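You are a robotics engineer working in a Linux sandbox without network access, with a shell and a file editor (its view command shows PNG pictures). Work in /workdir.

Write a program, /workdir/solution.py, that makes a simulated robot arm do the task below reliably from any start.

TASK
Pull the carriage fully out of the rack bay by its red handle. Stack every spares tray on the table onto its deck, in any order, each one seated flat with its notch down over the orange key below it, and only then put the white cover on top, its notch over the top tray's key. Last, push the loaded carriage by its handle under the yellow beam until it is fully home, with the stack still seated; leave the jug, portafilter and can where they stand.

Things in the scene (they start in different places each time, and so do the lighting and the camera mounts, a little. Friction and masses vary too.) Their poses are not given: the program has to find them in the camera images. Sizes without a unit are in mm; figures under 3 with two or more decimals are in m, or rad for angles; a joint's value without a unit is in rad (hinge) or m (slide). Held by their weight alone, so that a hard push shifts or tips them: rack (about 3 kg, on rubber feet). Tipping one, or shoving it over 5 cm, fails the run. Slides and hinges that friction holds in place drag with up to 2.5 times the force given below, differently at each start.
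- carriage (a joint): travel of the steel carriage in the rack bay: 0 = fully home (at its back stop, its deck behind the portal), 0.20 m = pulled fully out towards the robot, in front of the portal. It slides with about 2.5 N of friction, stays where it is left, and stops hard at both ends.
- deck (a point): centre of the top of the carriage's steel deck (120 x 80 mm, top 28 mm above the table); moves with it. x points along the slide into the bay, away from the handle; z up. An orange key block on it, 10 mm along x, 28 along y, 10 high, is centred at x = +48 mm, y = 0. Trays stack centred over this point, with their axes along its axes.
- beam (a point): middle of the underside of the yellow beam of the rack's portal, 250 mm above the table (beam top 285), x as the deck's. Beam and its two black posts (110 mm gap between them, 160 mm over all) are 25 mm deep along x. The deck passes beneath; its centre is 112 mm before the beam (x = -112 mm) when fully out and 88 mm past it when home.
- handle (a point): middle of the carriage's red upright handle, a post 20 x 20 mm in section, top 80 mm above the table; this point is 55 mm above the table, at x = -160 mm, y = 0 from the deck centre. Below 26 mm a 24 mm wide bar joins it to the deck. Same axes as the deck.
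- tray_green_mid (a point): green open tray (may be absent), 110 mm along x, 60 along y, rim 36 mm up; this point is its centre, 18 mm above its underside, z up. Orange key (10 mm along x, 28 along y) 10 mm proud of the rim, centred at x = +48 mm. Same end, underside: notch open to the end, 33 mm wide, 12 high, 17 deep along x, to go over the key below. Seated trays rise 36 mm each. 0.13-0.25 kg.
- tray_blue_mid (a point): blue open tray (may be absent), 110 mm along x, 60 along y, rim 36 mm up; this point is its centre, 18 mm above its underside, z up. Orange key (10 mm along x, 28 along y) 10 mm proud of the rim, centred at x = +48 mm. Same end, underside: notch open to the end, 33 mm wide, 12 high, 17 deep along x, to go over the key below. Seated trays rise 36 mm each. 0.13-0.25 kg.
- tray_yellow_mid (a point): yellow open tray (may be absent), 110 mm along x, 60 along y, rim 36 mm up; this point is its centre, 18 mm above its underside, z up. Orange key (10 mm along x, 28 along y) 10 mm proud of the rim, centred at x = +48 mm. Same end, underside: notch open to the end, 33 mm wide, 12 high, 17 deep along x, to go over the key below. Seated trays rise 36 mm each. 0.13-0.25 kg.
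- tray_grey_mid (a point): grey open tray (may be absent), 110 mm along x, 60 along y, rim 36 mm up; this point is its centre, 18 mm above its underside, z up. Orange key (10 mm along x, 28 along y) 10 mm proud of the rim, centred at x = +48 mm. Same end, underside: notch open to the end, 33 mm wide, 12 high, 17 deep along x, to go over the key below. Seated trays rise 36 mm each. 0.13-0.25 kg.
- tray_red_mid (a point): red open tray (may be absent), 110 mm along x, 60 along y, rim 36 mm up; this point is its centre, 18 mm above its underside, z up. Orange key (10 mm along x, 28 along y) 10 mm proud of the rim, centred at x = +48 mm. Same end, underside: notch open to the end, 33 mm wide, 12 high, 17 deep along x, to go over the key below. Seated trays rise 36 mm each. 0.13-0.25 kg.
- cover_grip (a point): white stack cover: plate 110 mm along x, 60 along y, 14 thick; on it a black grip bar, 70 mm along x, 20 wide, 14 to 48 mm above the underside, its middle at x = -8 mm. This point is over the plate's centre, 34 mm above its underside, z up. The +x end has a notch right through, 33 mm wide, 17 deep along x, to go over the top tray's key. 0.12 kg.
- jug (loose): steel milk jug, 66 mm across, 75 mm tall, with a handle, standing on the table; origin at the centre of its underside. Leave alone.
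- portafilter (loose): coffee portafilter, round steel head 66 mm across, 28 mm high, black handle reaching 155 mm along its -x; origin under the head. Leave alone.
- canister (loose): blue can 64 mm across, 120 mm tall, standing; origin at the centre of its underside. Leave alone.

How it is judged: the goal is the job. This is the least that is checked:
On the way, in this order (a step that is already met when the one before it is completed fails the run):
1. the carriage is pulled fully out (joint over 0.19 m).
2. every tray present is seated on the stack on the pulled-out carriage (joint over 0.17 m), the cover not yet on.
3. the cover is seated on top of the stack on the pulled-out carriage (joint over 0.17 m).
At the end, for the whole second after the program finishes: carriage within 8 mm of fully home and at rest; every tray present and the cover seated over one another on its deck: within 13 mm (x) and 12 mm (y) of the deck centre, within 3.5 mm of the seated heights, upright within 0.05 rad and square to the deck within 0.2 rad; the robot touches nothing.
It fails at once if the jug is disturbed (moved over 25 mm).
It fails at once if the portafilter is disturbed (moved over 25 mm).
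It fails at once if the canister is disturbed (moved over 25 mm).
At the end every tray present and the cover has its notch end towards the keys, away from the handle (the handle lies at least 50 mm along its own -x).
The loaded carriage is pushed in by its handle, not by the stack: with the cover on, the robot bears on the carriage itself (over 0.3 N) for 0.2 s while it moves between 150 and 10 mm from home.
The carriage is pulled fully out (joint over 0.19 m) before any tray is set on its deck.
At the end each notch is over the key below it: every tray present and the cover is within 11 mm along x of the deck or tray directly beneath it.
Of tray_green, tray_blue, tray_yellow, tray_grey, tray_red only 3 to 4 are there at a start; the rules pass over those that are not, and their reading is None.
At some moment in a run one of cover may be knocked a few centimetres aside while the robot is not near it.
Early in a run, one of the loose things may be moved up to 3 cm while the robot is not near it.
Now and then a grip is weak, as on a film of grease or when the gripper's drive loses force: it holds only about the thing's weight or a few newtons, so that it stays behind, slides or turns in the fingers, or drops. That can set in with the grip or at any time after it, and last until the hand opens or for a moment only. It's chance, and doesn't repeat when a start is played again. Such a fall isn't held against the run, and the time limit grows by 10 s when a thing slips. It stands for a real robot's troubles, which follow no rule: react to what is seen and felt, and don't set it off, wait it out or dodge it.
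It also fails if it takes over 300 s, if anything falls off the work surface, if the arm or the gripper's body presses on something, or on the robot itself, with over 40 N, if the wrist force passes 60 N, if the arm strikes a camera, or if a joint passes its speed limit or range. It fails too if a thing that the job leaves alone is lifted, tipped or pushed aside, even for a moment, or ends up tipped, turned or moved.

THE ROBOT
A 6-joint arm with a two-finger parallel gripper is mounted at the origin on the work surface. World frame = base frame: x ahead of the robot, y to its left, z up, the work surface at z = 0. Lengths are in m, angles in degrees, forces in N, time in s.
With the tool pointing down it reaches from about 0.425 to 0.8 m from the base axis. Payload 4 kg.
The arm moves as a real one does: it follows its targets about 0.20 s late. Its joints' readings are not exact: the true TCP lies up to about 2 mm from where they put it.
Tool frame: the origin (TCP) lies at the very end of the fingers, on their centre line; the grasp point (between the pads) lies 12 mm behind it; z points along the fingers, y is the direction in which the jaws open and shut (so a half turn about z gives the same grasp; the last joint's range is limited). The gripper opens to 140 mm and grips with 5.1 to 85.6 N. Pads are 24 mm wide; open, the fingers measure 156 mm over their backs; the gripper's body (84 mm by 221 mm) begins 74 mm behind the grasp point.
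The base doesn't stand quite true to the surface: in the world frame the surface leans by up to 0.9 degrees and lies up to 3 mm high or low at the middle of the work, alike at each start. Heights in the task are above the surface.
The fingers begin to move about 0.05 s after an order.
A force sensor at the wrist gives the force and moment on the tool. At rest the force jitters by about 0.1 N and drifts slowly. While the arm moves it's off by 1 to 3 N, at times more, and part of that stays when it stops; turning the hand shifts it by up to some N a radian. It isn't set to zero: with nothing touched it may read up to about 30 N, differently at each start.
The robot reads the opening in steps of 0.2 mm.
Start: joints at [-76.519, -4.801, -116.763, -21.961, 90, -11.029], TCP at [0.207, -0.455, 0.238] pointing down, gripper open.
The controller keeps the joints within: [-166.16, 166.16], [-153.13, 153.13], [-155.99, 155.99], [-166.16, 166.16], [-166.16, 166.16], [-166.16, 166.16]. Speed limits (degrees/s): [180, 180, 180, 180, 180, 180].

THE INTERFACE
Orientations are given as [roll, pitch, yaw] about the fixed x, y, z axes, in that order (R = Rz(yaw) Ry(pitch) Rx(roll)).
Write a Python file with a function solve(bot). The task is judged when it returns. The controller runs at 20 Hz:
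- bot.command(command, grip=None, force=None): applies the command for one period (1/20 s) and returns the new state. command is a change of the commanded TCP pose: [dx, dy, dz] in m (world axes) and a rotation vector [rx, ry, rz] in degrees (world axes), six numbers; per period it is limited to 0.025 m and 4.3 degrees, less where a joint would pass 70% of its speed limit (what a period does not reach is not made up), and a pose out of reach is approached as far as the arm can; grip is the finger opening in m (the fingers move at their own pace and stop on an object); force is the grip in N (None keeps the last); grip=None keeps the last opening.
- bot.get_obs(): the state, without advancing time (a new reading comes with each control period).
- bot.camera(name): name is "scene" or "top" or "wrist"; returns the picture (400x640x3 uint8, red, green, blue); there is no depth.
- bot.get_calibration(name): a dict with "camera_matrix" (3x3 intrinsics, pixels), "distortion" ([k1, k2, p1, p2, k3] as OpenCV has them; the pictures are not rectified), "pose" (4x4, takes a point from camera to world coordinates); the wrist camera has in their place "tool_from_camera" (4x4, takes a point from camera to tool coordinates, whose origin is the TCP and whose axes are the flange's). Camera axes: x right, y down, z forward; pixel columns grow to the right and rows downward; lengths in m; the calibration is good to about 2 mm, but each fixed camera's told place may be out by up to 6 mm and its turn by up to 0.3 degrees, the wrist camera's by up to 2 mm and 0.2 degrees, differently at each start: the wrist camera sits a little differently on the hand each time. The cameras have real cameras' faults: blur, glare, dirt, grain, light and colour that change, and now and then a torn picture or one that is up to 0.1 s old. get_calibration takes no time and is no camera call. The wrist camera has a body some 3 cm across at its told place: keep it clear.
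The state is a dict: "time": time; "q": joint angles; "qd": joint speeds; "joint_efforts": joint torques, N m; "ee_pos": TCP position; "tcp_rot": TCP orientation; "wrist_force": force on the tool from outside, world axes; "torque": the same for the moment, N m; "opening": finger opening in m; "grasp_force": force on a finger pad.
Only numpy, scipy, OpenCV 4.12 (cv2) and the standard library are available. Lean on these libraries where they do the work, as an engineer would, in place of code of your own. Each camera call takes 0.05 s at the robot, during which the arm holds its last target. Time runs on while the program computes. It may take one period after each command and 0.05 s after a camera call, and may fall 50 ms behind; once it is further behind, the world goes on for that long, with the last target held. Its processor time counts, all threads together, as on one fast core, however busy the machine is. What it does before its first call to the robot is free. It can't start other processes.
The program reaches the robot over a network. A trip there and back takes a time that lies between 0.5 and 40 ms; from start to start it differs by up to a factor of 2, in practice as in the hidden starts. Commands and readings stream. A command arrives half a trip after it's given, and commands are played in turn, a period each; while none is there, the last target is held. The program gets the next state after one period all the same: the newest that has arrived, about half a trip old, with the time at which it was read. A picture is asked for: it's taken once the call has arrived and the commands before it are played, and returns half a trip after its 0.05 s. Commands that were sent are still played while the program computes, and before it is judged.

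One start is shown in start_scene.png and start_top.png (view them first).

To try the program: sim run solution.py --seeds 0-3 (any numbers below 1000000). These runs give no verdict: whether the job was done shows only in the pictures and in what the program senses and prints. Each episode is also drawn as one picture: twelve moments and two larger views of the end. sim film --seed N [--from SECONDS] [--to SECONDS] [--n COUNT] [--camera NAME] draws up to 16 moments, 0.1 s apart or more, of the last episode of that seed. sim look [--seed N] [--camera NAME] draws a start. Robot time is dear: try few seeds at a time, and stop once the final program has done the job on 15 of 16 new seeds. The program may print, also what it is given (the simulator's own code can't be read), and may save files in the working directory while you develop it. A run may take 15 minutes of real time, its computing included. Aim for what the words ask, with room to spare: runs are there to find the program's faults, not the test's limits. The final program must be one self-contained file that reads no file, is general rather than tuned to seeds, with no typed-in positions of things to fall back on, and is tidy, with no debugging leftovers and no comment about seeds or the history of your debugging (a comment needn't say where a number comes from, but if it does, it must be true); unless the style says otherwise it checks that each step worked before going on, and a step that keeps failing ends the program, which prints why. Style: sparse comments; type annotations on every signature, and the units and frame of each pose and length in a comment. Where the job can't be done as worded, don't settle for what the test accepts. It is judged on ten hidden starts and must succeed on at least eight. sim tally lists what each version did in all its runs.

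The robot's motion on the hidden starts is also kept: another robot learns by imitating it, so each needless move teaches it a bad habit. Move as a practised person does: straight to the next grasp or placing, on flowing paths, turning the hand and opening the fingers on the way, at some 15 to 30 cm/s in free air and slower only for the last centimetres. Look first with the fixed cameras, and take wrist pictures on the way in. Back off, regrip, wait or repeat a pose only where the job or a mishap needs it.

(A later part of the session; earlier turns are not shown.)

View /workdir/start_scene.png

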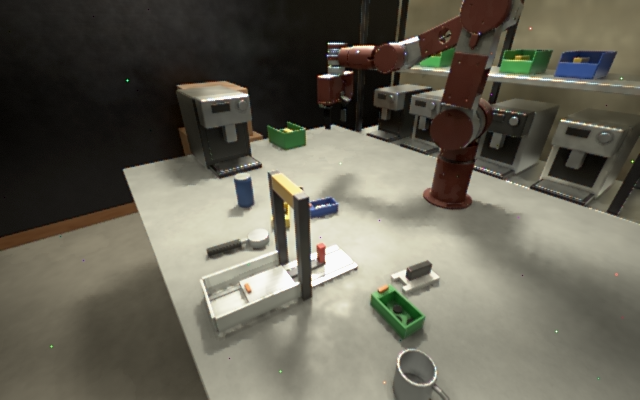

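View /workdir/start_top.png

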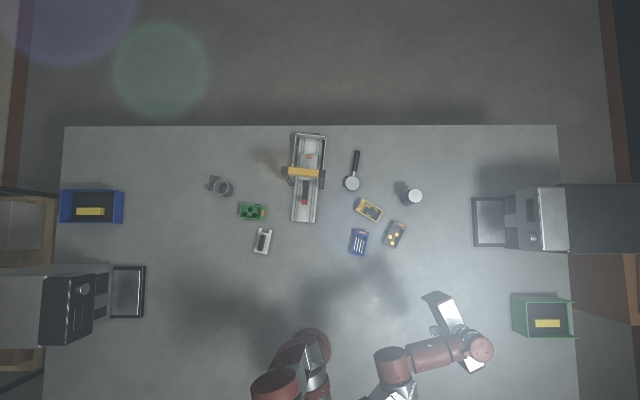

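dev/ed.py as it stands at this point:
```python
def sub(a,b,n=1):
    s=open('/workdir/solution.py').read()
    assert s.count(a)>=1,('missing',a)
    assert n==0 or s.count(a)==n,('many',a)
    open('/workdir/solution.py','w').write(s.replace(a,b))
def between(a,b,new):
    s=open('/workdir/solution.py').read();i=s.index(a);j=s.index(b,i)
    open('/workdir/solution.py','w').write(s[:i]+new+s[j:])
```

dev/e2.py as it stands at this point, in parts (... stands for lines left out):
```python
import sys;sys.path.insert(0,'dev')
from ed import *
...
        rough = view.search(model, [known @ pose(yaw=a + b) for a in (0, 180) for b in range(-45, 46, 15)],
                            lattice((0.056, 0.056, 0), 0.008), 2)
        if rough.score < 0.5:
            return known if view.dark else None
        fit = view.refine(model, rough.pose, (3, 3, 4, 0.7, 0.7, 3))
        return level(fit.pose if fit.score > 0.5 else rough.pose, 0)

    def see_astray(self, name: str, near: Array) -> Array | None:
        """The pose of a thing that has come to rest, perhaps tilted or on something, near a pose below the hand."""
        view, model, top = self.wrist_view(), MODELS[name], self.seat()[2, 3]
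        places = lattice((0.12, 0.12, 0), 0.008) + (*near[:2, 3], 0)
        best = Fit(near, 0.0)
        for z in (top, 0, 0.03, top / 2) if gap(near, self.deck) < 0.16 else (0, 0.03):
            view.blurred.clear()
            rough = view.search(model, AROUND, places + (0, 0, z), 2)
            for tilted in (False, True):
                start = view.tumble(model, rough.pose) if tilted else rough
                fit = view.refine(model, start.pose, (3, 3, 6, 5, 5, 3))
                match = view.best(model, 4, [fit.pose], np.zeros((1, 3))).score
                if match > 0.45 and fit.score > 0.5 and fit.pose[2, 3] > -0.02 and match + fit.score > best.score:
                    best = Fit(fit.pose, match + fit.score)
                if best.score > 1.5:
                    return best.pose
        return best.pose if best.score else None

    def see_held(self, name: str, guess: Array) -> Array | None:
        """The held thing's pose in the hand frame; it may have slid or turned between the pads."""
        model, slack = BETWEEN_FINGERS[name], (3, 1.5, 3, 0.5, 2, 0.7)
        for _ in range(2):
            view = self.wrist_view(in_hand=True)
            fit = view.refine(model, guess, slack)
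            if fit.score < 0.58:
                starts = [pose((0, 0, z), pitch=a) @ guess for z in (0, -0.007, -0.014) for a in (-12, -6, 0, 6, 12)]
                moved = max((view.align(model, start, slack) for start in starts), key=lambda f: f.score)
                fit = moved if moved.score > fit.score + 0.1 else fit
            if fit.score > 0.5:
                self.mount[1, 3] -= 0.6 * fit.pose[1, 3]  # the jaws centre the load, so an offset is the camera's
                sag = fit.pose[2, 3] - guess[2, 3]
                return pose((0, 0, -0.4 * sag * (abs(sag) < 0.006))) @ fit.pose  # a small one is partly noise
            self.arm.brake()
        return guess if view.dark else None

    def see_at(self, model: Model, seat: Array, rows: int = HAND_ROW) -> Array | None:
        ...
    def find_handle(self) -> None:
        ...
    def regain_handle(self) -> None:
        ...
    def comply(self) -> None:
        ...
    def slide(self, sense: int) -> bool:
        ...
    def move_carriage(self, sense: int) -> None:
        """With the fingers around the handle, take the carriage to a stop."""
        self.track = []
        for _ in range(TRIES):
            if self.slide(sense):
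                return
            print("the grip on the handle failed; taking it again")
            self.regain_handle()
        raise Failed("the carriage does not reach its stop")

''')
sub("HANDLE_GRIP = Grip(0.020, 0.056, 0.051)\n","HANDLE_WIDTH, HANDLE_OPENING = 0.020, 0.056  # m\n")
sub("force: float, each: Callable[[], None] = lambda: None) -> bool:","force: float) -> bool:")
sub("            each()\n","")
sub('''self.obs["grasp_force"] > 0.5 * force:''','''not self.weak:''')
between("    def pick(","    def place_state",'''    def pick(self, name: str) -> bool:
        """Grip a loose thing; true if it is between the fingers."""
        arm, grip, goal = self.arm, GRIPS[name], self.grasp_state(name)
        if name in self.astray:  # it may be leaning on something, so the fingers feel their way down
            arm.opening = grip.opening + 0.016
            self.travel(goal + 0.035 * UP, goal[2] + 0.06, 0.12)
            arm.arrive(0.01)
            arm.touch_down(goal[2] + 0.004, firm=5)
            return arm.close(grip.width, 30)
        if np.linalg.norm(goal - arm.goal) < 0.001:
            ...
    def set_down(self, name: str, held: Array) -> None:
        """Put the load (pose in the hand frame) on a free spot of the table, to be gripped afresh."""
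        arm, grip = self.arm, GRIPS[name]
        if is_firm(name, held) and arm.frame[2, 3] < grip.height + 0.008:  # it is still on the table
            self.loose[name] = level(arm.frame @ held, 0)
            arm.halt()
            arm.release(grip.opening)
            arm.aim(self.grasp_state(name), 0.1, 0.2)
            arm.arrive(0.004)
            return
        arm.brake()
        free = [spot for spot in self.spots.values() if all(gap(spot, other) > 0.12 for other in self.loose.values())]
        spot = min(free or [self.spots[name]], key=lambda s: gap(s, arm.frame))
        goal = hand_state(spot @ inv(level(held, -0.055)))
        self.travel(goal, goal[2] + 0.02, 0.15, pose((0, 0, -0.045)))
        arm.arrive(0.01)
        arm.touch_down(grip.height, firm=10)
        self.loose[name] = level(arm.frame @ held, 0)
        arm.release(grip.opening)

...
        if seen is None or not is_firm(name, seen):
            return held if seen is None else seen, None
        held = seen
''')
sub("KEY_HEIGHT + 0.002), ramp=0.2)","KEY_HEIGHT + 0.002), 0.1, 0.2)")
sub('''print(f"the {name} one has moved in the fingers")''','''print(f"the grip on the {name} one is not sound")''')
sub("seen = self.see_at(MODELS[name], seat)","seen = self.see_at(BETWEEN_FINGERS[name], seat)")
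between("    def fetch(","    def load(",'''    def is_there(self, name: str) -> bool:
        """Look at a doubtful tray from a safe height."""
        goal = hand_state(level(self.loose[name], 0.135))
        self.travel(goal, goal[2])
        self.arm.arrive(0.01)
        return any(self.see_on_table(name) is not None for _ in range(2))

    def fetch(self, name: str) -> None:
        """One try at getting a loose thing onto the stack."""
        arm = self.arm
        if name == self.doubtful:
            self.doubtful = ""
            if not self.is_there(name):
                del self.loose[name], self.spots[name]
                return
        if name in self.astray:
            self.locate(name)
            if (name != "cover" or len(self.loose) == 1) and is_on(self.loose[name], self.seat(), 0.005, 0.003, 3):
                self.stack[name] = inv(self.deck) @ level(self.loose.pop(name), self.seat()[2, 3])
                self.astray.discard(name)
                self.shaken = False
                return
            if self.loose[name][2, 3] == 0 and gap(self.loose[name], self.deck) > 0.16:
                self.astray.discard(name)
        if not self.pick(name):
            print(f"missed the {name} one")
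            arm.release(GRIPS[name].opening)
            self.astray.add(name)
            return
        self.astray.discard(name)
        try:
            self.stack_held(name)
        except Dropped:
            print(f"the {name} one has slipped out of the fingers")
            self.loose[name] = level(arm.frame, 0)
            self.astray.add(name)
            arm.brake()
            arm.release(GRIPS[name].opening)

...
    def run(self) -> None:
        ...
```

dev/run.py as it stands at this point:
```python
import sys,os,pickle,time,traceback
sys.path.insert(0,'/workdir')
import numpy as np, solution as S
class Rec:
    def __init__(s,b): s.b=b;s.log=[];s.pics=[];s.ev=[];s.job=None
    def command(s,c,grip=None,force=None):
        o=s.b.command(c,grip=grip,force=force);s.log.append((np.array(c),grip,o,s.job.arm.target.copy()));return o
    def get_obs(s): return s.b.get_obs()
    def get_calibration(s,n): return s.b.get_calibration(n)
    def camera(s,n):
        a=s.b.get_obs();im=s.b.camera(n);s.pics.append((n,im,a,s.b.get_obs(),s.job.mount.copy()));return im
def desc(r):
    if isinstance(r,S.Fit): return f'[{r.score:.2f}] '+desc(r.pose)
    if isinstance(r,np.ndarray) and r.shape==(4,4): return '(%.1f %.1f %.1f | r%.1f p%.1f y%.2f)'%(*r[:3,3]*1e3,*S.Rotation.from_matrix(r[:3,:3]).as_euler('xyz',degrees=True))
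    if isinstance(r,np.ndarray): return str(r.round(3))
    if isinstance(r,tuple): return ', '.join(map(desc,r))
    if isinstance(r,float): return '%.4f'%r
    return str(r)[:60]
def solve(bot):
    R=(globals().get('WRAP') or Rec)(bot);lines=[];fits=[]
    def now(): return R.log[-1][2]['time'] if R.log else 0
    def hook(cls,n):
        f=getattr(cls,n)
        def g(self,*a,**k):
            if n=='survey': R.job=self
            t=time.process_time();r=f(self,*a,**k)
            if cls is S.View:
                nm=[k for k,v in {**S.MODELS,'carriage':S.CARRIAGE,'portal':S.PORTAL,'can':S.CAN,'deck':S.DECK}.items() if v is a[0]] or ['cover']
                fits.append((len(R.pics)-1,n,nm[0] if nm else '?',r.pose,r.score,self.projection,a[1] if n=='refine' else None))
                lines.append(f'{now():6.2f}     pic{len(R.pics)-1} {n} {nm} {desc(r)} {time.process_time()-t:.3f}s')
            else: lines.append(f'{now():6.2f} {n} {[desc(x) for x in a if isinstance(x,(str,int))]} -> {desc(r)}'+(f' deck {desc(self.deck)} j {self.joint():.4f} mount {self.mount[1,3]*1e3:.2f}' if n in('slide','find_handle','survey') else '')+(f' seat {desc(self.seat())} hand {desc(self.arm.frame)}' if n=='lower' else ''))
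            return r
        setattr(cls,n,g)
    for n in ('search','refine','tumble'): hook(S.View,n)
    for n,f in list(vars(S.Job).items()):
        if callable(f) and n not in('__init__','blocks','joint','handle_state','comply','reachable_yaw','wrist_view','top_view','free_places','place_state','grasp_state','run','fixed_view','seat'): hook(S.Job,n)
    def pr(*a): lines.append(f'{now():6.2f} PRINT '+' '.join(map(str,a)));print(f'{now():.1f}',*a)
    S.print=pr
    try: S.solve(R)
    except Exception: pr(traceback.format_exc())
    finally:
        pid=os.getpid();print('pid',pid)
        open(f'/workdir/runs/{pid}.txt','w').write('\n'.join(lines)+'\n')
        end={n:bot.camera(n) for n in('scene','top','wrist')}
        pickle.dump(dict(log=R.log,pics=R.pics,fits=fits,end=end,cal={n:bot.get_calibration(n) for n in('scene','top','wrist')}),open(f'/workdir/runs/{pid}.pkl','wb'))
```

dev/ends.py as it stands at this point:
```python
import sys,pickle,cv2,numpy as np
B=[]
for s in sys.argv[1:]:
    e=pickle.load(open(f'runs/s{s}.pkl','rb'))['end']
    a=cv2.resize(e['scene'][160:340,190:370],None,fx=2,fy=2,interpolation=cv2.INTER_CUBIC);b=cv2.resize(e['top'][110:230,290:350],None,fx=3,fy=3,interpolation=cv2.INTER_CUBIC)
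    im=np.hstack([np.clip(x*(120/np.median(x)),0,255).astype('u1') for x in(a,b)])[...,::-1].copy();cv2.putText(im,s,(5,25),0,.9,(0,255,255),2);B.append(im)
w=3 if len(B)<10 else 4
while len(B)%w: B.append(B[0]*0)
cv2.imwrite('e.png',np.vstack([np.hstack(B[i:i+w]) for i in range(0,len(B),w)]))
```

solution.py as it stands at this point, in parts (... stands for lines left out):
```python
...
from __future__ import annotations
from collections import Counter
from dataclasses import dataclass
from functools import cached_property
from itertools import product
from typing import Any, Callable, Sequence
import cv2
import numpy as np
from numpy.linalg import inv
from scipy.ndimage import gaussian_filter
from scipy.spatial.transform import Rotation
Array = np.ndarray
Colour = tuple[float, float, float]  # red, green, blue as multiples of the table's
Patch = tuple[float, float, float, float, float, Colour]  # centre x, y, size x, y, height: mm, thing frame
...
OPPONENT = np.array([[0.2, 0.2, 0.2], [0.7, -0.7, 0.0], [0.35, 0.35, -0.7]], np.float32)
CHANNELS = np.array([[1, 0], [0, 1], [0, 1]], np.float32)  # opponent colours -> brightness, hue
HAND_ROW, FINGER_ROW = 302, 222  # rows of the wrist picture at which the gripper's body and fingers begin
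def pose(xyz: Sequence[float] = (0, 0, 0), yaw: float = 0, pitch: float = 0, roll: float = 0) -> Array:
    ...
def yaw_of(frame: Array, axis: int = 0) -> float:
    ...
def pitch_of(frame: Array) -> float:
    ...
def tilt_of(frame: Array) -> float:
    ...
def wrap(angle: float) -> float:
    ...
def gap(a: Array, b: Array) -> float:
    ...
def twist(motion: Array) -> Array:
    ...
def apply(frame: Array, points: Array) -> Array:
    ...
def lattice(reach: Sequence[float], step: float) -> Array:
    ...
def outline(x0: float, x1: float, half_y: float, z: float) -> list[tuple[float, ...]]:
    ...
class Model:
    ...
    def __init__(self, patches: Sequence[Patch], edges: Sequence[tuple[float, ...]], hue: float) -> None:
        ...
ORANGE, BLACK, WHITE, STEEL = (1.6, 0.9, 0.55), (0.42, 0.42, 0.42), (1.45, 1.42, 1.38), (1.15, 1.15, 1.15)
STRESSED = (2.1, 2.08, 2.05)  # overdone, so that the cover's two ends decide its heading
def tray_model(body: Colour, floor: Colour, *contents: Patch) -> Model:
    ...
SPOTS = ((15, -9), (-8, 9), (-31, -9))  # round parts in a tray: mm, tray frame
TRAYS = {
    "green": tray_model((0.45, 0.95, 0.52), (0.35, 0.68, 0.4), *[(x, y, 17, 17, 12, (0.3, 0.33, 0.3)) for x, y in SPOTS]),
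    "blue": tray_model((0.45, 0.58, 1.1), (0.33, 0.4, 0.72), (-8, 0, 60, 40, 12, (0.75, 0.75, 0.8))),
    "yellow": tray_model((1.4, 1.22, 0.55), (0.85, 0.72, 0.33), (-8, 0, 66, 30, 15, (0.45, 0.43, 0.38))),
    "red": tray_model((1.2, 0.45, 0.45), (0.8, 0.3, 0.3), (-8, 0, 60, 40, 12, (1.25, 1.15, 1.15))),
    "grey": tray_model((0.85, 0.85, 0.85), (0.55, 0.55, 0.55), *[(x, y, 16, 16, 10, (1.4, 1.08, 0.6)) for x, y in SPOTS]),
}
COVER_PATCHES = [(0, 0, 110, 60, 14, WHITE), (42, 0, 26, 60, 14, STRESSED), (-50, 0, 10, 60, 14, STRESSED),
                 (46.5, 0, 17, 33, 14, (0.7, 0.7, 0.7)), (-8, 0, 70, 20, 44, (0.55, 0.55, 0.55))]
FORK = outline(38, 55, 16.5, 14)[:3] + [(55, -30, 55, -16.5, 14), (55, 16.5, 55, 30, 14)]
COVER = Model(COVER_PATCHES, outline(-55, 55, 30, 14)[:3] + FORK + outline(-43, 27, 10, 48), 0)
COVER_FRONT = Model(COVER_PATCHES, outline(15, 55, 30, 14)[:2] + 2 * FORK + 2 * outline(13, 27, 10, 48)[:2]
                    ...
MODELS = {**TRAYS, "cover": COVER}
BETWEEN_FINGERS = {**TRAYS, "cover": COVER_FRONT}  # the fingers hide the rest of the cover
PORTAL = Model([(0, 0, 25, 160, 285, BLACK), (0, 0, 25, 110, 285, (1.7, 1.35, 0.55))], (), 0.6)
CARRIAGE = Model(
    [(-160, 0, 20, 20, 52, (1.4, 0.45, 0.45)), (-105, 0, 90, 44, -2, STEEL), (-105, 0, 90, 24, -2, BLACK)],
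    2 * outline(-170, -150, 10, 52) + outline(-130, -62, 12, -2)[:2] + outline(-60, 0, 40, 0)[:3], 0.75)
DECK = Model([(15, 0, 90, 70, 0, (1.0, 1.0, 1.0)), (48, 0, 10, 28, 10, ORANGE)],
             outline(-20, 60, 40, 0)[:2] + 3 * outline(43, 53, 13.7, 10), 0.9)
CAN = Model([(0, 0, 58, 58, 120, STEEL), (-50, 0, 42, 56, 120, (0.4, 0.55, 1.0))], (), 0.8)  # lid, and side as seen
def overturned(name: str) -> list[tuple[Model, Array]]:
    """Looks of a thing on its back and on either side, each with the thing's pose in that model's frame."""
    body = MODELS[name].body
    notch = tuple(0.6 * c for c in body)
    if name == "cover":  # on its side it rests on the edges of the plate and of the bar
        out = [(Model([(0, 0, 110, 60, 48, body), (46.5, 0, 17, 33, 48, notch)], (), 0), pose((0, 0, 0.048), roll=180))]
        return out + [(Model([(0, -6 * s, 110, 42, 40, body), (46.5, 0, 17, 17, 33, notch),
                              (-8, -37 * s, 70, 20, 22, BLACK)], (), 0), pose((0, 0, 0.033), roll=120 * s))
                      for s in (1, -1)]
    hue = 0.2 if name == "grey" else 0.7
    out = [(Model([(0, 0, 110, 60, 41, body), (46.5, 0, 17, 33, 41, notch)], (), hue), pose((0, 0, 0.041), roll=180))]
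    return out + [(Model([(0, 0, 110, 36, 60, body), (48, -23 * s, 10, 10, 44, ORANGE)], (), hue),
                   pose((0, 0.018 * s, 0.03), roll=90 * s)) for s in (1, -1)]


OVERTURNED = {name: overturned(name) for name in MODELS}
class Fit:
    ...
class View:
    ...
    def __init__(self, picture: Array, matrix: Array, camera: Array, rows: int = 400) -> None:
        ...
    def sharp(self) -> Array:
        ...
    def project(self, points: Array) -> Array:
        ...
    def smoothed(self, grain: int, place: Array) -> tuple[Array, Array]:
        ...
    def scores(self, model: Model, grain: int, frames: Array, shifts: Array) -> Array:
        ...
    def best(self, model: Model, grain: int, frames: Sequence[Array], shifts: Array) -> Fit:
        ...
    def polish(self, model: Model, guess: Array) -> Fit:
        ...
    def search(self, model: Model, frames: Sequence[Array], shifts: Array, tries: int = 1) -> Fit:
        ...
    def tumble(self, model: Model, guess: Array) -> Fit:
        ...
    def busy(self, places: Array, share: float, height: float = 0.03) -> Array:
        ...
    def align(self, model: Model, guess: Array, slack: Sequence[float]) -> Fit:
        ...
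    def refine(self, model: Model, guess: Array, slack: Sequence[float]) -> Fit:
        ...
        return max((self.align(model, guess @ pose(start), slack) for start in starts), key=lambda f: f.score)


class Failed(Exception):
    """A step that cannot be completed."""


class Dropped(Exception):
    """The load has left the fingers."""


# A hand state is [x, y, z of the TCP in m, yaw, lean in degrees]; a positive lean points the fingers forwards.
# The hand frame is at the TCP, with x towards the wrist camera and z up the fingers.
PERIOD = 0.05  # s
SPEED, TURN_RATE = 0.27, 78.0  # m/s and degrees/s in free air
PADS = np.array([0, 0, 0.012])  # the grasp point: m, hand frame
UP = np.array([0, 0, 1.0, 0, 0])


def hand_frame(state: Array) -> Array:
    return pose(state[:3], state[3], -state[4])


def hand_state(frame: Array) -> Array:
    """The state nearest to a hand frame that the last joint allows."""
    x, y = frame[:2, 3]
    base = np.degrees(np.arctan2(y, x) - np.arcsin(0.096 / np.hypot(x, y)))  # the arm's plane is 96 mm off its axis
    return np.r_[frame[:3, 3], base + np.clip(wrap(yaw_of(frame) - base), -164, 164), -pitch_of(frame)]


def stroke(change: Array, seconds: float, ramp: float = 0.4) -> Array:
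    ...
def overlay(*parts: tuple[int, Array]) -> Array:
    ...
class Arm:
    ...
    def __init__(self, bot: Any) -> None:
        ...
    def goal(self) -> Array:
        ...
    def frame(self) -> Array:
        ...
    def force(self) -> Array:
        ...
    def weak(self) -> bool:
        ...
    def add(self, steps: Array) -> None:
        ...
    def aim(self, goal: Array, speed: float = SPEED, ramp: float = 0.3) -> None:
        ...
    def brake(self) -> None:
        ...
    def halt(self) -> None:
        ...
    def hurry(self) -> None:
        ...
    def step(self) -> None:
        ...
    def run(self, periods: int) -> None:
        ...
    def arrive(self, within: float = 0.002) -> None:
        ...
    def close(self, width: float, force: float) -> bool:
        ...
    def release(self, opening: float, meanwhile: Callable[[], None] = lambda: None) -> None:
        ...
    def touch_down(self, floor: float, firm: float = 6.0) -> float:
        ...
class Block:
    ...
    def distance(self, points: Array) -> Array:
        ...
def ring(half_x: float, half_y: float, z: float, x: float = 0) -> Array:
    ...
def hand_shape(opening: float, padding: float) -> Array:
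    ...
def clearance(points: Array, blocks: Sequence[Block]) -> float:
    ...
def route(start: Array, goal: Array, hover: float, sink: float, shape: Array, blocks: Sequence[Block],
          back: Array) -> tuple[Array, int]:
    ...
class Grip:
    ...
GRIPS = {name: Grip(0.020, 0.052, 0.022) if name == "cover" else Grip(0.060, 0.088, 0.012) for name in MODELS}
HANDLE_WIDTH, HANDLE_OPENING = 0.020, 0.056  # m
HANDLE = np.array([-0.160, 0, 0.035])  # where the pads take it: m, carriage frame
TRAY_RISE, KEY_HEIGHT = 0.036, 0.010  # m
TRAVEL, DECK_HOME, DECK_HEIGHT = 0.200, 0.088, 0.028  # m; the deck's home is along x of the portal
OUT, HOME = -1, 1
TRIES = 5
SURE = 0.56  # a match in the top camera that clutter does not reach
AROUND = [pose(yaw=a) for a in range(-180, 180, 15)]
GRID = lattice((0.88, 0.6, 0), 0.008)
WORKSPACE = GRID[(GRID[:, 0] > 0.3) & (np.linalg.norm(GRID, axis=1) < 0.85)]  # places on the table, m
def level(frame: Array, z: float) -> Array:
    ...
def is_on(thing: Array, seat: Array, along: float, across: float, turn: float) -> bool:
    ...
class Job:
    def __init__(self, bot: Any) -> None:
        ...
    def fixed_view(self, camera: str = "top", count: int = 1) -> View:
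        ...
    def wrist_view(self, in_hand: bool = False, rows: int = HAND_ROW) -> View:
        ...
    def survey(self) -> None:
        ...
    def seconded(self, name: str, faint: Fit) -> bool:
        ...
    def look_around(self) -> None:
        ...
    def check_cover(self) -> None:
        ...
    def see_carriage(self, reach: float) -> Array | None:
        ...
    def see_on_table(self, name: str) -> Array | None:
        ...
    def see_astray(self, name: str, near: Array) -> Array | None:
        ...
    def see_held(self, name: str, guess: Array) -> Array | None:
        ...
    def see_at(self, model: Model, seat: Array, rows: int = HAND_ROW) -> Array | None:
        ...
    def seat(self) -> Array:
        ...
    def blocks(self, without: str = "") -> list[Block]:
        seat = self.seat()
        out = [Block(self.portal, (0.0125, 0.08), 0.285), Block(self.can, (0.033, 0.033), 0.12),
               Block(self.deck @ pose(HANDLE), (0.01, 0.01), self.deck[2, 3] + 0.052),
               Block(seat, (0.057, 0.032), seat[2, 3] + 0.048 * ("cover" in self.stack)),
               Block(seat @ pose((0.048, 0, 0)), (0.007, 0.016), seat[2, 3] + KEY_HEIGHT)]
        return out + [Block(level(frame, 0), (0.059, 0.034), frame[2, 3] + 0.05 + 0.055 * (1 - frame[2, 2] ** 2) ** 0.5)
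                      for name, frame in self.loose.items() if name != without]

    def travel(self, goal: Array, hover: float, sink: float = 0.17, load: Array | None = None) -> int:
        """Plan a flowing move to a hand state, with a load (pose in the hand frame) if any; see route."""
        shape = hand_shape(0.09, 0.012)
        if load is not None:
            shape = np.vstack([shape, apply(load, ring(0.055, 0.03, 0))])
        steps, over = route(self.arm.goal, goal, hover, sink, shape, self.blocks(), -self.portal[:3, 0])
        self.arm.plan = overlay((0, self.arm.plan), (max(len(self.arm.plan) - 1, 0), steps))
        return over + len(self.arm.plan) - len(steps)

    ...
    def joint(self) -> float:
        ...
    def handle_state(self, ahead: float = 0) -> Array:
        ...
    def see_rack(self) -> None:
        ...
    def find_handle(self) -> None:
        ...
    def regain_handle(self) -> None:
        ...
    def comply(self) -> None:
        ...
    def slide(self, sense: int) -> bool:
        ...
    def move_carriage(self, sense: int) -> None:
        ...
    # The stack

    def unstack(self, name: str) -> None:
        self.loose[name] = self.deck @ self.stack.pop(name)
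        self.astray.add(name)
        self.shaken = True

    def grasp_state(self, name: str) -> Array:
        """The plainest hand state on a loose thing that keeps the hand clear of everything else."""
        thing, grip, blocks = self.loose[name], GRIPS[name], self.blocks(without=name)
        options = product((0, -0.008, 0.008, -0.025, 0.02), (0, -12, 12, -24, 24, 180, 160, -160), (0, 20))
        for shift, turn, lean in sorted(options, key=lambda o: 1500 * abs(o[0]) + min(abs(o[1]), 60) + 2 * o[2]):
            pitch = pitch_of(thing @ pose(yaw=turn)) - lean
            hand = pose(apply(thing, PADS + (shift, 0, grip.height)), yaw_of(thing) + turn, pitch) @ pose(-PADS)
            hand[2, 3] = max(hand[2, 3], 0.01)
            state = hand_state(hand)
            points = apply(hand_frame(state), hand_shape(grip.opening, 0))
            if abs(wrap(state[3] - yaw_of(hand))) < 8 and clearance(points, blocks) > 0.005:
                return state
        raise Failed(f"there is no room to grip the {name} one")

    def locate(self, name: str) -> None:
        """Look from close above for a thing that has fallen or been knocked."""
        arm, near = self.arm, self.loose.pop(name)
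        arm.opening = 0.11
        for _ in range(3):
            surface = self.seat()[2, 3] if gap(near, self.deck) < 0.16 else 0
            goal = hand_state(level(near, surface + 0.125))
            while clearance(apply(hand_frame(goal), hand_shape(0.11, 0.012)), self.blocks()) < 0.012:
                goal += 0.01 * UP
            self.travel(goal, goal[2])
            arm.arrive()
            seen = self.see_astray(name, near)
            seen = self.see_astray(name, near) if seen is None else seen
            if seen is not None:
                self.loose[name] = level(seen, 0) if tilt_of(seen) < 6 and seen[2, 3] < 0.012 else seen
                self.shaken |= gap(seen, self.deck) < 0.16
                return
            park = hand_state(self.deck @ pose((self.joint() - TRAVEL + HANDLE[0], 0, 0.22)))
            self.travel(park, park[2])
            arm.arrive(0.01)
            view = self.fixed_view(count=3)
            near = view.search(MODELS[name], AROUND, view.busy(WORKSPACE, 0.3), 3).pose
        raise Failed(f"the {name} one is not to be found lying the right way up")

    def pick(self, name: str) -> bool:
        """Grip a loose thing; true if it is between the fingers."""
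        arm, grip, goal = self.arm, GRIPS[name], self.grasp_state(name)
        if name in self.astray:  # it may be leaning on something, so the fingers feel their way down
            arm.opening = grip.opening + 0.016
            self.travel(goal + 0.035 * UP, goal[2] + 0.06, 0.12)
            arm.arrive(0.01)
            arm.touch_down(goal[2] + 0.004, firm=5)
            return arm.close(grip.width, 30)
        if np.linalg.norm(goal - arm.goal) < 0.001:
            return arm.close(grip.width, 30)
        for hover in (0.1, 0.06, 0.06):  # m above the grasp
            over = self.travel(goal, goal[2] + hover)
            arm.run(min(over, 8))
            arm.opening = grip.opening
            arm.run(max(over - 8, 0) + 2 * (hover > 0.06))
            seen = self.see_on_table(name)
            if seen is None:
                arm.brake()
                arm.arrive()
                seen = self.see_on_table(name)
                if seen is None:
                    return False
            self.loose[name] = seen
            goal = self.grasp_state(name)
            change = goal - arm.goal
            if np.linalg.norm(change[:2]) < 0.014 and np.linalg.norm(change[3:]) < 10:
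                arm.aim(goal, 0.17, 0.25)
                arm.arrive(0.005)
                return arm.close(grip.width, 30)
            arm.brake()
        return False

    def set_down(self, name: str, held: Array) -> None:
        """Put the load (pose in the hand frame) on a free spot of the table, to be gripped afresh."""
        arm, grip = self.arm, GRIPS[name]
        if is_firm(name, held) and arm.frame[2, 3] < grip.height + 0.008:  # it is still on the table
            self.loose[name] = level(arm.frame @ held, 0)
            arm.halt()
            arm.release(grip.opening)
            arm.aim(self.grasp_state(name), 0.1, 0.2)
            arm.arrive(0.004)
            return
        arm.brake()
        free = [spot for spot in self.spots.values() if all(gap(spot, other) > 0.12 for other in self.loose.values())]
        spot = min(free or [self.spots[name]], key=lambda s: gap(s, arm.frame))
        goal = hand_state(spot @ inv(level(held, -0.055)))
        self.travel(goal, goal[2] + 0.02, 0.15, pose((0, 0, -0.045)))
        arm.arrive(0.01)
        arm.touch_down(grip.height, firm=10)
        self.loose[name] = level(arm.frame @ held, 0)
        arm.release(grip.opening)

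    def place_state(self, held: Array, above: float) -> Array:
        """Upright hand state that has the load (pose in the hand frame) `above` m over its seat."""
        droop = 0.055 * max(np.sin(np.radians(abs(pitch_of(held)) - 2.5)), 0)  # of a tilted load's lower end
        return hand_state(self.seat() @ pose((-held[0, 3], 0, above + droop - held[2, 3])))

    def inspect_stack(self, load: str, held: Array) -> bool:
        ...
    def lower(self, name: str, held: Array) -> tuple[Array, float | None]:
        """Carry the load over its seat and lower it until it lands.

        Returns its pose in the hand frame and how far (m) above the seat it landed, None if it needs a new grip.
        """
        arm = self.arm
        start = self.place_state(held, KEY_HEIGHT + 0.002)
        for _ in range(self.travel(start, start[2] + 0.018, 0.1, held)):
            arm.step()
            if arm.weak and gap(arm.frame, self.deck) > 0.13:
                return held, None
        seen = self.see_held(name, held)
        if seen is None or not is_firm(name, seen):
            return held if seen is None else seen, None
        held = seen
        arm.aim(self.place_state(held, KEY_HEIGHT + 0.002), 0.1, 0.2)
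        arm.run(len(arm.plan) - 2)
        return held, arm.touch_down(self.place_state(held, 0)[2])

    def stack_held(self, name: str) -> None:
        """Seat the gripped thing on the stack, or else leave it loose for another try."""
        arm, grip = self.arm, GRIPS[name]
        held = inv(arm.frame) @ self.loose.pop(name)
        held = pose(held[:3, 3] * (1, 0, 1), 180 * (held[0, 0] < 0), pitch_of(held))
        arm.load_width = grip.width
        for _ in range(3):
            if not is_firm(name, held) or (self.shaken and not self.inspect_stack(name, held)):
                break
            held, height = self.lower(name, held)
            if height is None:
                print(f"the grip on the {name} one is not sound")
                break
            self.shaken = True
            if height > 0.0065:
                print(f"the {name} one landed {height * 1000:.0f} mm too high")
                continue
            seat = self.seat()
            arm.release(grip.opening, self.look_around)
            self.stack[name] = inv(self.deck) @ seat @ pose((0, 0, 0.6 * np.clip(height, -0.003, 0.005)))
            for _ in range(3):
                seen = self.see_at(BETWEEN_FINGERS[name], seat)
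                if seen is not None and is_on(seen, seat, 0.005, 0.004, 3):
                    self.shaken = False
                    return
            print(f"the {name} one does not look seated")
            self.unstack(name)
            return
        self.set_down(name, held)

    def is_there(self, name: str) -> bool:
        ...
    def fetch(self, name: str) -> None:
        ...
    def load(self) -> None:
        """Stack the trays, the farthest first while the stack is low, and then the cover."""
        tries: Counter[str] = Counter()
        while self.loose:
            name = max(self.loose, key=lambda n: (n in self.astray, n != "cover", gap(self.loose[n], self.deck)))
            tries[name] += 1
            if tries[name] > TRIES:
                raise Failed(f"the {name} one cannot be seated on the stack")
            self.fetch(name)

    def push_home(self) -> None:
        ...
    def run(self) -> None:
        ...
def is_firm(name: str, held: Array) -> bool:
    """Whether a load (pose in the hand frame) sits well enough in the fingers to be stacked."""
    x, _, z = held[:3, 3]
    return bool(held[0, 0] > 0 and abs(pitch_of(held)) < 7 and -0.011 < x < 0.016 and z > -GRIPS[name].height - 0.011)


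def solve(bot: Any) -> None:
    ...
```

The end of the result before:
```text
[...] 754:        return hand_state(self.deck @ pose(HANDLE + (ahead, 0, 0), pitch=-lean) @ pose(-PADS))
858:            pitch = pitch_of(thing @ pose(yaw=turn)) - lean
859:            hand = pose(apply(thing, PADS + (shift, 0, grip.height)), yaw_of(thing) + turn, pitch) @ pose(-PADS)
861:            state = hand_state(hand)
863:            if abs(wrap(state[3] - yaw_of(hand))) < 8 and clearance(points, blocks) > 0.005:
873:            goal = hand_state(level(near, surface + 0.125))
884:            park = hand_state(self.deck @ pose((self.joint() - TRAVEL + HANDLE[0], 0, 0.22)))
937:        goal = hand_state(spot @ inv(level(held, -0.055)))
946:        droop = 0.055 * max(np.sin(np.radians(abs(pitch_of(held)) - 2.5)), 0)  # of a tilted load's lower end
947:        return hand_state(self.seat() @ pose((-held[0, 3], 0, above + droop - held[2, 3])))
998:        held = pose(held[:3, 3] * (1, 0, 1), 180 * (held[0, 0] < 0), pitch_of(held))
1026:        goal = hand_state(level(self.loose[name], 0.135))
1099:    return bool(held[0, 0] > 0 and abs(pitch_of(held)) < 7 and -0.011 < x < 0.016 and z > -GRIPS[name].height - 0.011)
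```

```bash
cd /workdir && cat > dev/e2.py <<'E'
import sys;sys.path.insert(0,'dev')
from ed import *
sub('''    hue = 0.2 if name == "grey" else 0.7
''','''    hue, key = 0.2 if name == "grey" else 0.7, (3, 0.9, 0.3)  # the key is overdone, as it alone tells the side
''')
sub("(48, -23 * s, 10, 10, 44, ORANGE)], (), hue)","(48, -23 * s, 10, 10, 44, key)], (), hue)")
sub('''class Dropped(Exception):''','''class Awkward(Exception):
    """A thing lies so that it cannot be gripped in the usual way."""


class Dropped(Exception):''')
sub('''PADS = np.array([0, 0, 0.012])  # the grasp point: m, hand frame
''','''MAX_LEAN = 40.0  # degrees
PADS, WRIST = np.array([0, 0, 0.012]), np.array([0, 0, 0.3])  # the grasp point and the wrist: m, hand frame
''')
sub('''    """The state nearest to a hand frame that the last joint allows."""''','''    """The state nearest to a hand frame that the last joint and the limit on leaning allow."""''')
sub('''    return np.r_[frame[:3, 3], base + np.clip(wrap(yaw_of(frame) - base), -164, 164), -pitch_of(frame)]''',
'''    yaw = base + np.clip(wrap(yaw_of(frame, 1) - 90 - base), -164, 164)
    return np.r_[frame[:3, 3], yaw, np.clip(-pitch_of(frame), -MAX_LEAN, MAX_LEAN)]''')
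sub('''HANDLE_WIDTH, HANDLE_OPENING =''','''BOX = np.array(list(product((-0.055, 0.055), (-0.03, 0.03), (0, 0.05))))  # around a tray or the cover: m, its frame
HANDLE_WIDTH, HANDLE_OPENING =''')
between('    def see_astray(','    def see_held(','''    def see_astray(self, name: str, near: Array) -> Fit:
        """A thing that has come to rest anyhow near a pose below the hand; over 1.5 is sure, 0 is not seen."""
        view, model, top = self.wrist_view(), MODELS[name], self.seat()[2, 3]
        table = lattice((0.12, 0.12, 0), 0.008) + (*near[:2, 3], 0)
        levels = [table, table + (0, 0, 0.03)]
        if gap(near, self.deck) < 0.16:
            stack = lattice((0.056, 0.056, 0), 0.008) + (*self.deck[:2, 3], top)
            levels = [stack, *levels, table + (0, 0, top / 2)]
        upright, likeness, other = Fit(near, 0.0), 0.45, Fit(near, 0.0)
        for places in levels:
            view.blurred.clear()
            rough = view.search(model, AROUND, places, 2)
            for tilted in (False, True):
                start = view.tumble(model, rough.pose) if tilted else rough
                fit = view.refine(model, start.pose, (3, 3, 6, 5, 5, 3))
                match = view.best(model, 4, [fit.pose], np.zeros((1, 3))).score
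                if match > 0.45 and fit.score > 0.5 and fit.pose[2, 3] > -0.02 and match + fit.score > upright.score:
                    upright, likeness = Fit(fit.pose, match + fit.score), match
                if upright.score > 1.5:
                    return upright
        for places, (look, lying) in product(levels[:len(levels) // 2], OVERTURNED[name]):
            view.blurred.clear()
            rough = view.search(look, AROUND, places)
            for fit in (rough, view.polish(look, rough.pose @ pose(yaw=180))):
                other = Fit(fit.pose @ lying, fit.score) if fit.score > other.score else other
        return other if other.score > max(likeness + 0.1, 0.6) else upright

''')
sub('''        return out + [Block(level(frame, 0), (0.059, 0.034), frame[2, 3] + 0.05 + 0.055 * (1 - frame[2, 2] ** 2) ** 0.5)
                      for name, frame in self.loose.items() if name != without]
''','''        return out + [Block(level(frame, 0), (0.059, 0.034), apply(frame, BOX)[:, 2].max())
                      for name, frame in self.loose.items() if name != without]

    def has_room(self, state: Array, opening: float, name: str) -> bool:
        """Whether the arm can take a hand state at the named thing, open by `opening` m, clear of all else."""
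        frame, blocks = hand_frame(state), self.blocks(without=name)
        wrist = apply(frame, WRIST)
        return ((abs(state[4]) < 10 or 0.45 < np.hypot(*wrist[:2]) < 0.78) and clearance(wrist, blocks) > 0.06
                and clearance(apply(frame, hand_shape(opening, 0)), blocks) > 0.005)
''')
sub('''        shape = hand_shape(0.09, 0.012)
''','''        shape = hand_shape(max(self.arm.opening, self.arm.load_width, 0.09), 0.012)
''')
between('    def grasp_state(','    def pick(','''    def grasp_state(self, name: str) -> Array:
        """The plainest hand state on a loose thing that keeps the hand clear of everything else."""
        thing, grip = self.loose[name], GRIPS[name]
        if abs(thing[2, 1]) > 0.42 or thing[2, 2] < 0.5:
            raise Awkward
        options = product((0, -0.008, 0.008, -0.025, 0.02), (0, -12, 12, -24, 24, 180, 160, -160), (0, 20))
        for shift, turn, lean in sorted(options, key=lambda o: 1500 * abs(o[0]) + min(abs(o[1]), 60) + 2 * o[2]):
            pitch = pitch_of(thing @ pose(yaw=turn)) - lean
            hand = pose(apply(thing, PADS + (shift, 0, grip.height)), yaw_of(thing) + turn, pitch) @ pose(-PADS)
            hand[2, 3] = max(hand[2, 3], 0.01)
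            state = hand_state(hand)
            if abs(wrap(state[3] - yaw_of(hand))) < 8 and self.has_room(state, grip.opening, name):
                return state
        raise Awkward

    def locate(self, name: str) -> None:
        """Look from close above for a thing that has fallen or been knocked."""
        arm, near = self.arm, self.loose.pop(name)
        arm.opening = 0.14
        for _ in range(TRIES):
            surface = self.seat()[2, 3] if gap(near, self.deck) < 0.07 else 0
            goal = hand_state(pose((*near[:2, 3], surface + 0.125), arm.goal[3]) @ pose((-0.035, 0, 0)))
            while clearance(apply(hand_frame(goal), hand_shape(0.14, 0.012)), self.blocks()) < 0.012:
                goal += 0.01 * UP
            self.travel(goal, goal[2])
            arm.arrive()
            fit = self.see_astray(name, near)
            fit = fit if fit.score else self.see_astray(name, near)
            if fit.score > 1.5 or (fit.score and gap(fit.pose, near) < 0.04):
                flat = tilt_of(fit.pose) < 6 and fit.pose[2, 3] < 0.012
                self.loose[name] = level(fit.pose, 0) if flat else fit.pose
                self.shaken |= gap(fit.pose, self.deck) < 0.16
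                return
            near = fit.pose if fit.score else self.search_table(name)
        raise Failed(f"the {name} one is not to be found")

    def search_table(self, name: str) -> Array:
        """Draw the hand back and find the likeliest place of a lost thing with the top camera."""
        park = hand_state(self.deck @ pose((self.joint() - TRAVEL + HANDLE[0], 0, 0.22)))
        self.travel(park, park[2])
        self.arm.arrive(0.01)
        view = self.fixed_view(count=3)
        places = view.busy(WORKSPACE, 0.3)
        upright = view.search(MODELS[name], AROUND, places, 3)
        if upright.score > SURE:
            return upright.pose
        places = lattice((0.2, 0.2, 0), 0.008) + (*self.deck[:2, 3], 0)  # things turn over by falling off the stack
        fits = [upright] + [view.search(look, AROUND, places) for look, _ in OVERTURNED[name]]
        return max(fits, key=lambda f: f.score).pose

    def feel_down(self, goal: Array) -> None:
        """Bring the open fingers to a hand state on a thing that may be leaning on something."""
        self.travel(goal + 0.035 * UP, goal[2] + 0.06, 0.12)
        self.arm.arrive(0.01)
        self.arm.touch_down(goal[2] + 0.004, firm=5)

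    def retrieve(self, name: str) -> None:
        """Take an overturned or hemmed-in thing by its ends to a free spot, turning it towards upright."""
        arm, thing = self.arm, self.loose[name]
        options = []
        for turn, lean in product((90, -90), range(-30, 31, 15)):
            across = thing @ pose(yaw=turn)
            hand = pose(apply(thing, np.array([0, 0, 0.014])), yaw_of(across, 1) - 90, -lean) @ pose(-PADS)
            hand[2, 3] = max(hand[2, 3], 0.006 + 0.0002 * abs(lean))
            state = hand_state(hand)
            tilt_left = max(abs(wrap(lean + pitch_of(across))) - MAX_LEAN, 0)
            if abs(wrap(state[3] - yaw_of(hand))) < 6 and self.has_room(state, 0.14, name):
                options.append((tilt_left + 0.3 * abs(lean) + 0.03 * abs(state[3] - arm.goal[3]), state))
        if not options:
            raise Failed(f"there is no room to grip the {name} one")
        arm.opening = 0.14
        self.astray.add(name)
        self.feel_down(min(options, key=lambda o: o[0])[1])
        arm.close(0.093, 30)  # or the full length, unless a finger enters the cover's notch
        if arm.obs["opening"] < 0.087:
            arm.release(0.14)
            return
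        arm.load_width = arm.obs["opening"]
        self.set_down(name, inv(arm.frame) @ self.loose.pop(name))

''')
sub('''        if name in self.astray:  # it may be leaning on something, so the fingers feel their way down
            arm.opening = grip.opening + 0.016
            self.travel(goal + 0.035 * UP, goal[2] + 0.06, 0.12)
            arm.arrive(0.01)
            arm.touch_down(goal[2] + 0.004, firm=5)
            return arm.close(grip.width, 30)
''','''        if name in self.astray:
            arm.opening = grip.opening + 0.008
            self.feel_down(goal)
            return arm.close(grip.width, 30)
''')
between('''        spot = min(free or [self.spots[name]]''','    def place_state(','''        spots = sorted(free or [self.spots[name]], key=lambda s: gap(s, arm.frame))
        goals = [hand_state(spot @ pose(yaw=turn) @ inv(held)) for turn in (0, 180, 90, -90) for spot in spots]
        goal = next((g for g in goals if self.has_room(np.r_[g[:2], 0.012, g[3:]], 0.14, name)), goals[0])
        goal[2] = 0.055
        self.travel(goal, goal[2] + 0.02, 0.15, level(held, -0.045))
        arm.arrive(0.01)
        arm.touch_down(min(grip.height, abs(held[2, 3])), firm=10)
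        self.loose[name] = level(arm.frame @ held, 0)
        arm.release(min(arm.obs["opening"] + 0.03, 0.14))

''')
sub('''        return held, arm.touch_down(self.place_state(held, 0)[2])
''','''        height = arm.touch_down(self.place_state(held, 0)[2])
        seen = self.see_held(name, held) if height > SEATED else None  # it may only have slid down in the fingers
        return (held, height) if seen is None else (seen, height + seen[2, 3] - held[2, 3])
''')
sub("if height > 0.0065:","if height > SEATED:")
sub('''TRIES = 5
''','''SEATED = 0.0065  # m; a load that lands higher than this over its seat stands on the key
TRIES = 5
''')
between('''        if not self.pick(name):
            print(f"missed''','    def load(','''        try:
            self.take(name)
        except Dropped:
            print(f"the {name} one has slipped out of the fingers")
            self.loose[name] = level(arm.frame, 0)
            self.astray.add(name)
            arm.brake()
            arm.release(0.14)

''')
sub('''    def is_there(self''','''    def take(self, name: str) -> None:
        """Grip a loose thing and stack it, or bring it to where that can be done."""
        try:
            if self.pick(name):
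                self.astray.discard(name)
                self.stack_held(name)
            else:
                print(f"missed the {name} one")
                self.arm.release(GRIPS[name].opening)
                self.astray.add(name)
        except Awkward:
            print(f"the {name} one is overturned or hemmed in; taking it by its ends")
            self.retrieve(name)

    def is_there(self''')
sub("if tries[name] > TRIES:","if tries[name] > 2 * TRIES:")
sub("z > -GRIPS[name].height - 0.011)","z > -GRIPS[name].height - 0.016)")
E
python3 dev/e2.py && python3 -c "import solution" && sed -i "s/'place_state','grasp_state'/'place_state','has_room','grasp_state'/" dev/run.py && sed -i 's/    if isinstance(r,S.Fit): return/    if isinstance(r,S.Fit): return/' dev/run.py && echo '{"3":{"d":0.07,"len":12,"gap":0.004},"2":{"d":0.004,"len":2,"gap":0.0005,"grease":1}}' > dev/cfg2.json && cat dev/cfg.json
```

```text
{"1":{"k":16,"len":12,"gap":0.001,"grease":1},"3":{"d":0.2,"len":5,"gap":0.003},"5":{"d":0.07,"len":5,"gap":0.003},"7":{"d":0.004,"len":5,"gap":0.003},"8":{"d":0.12,"len":5,"gap":0.003}}
```

```bash
cd /workdir && cat > dev/e3.py <<'E'
import sys;sys.path.insert(0,'dev')
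from ed import *
sub('''            arm.brake()
            arm.release(0.14)
''','''            arm.brake()
            arm.release(GRIPS[name].opening)
''')
sub('''        arm, near = self.arm, self.loose.pop(name)
        arm.opening = 0.14
''','''        arm, near = self.arm, self.loose.pop(name)
''')
sub('''            self.travel(goal, goal[2])
            arm.arrive()
            fit = self.see_astray''','''            arm.run(min(self.travel(goal, goal[2]), 10))
            arm.opening = 0.14
            arm.arrive()
            fit = self.see_astray''')
E
python3 dev/e3.py && python3 - <<'E'
import pickle,cv2,numpy as np
B=[]
for s in (1,3,4,6,8,9,11,20,21,22,23):
    d=pickle.load(open(f'runs/s{s}.pkl','rb'));im=d['pics'][0][1]
    B.append(np.clip(im*(120/np.median(im)),0,255).astype('u1')[...,::-1])
B.append(B[0]*0)
cv2.imwrite('m.png',np.vstack([np.hstack(B[i:i+3]) for i in range(0,12,3)]))
E
```

View /workdir/m.png

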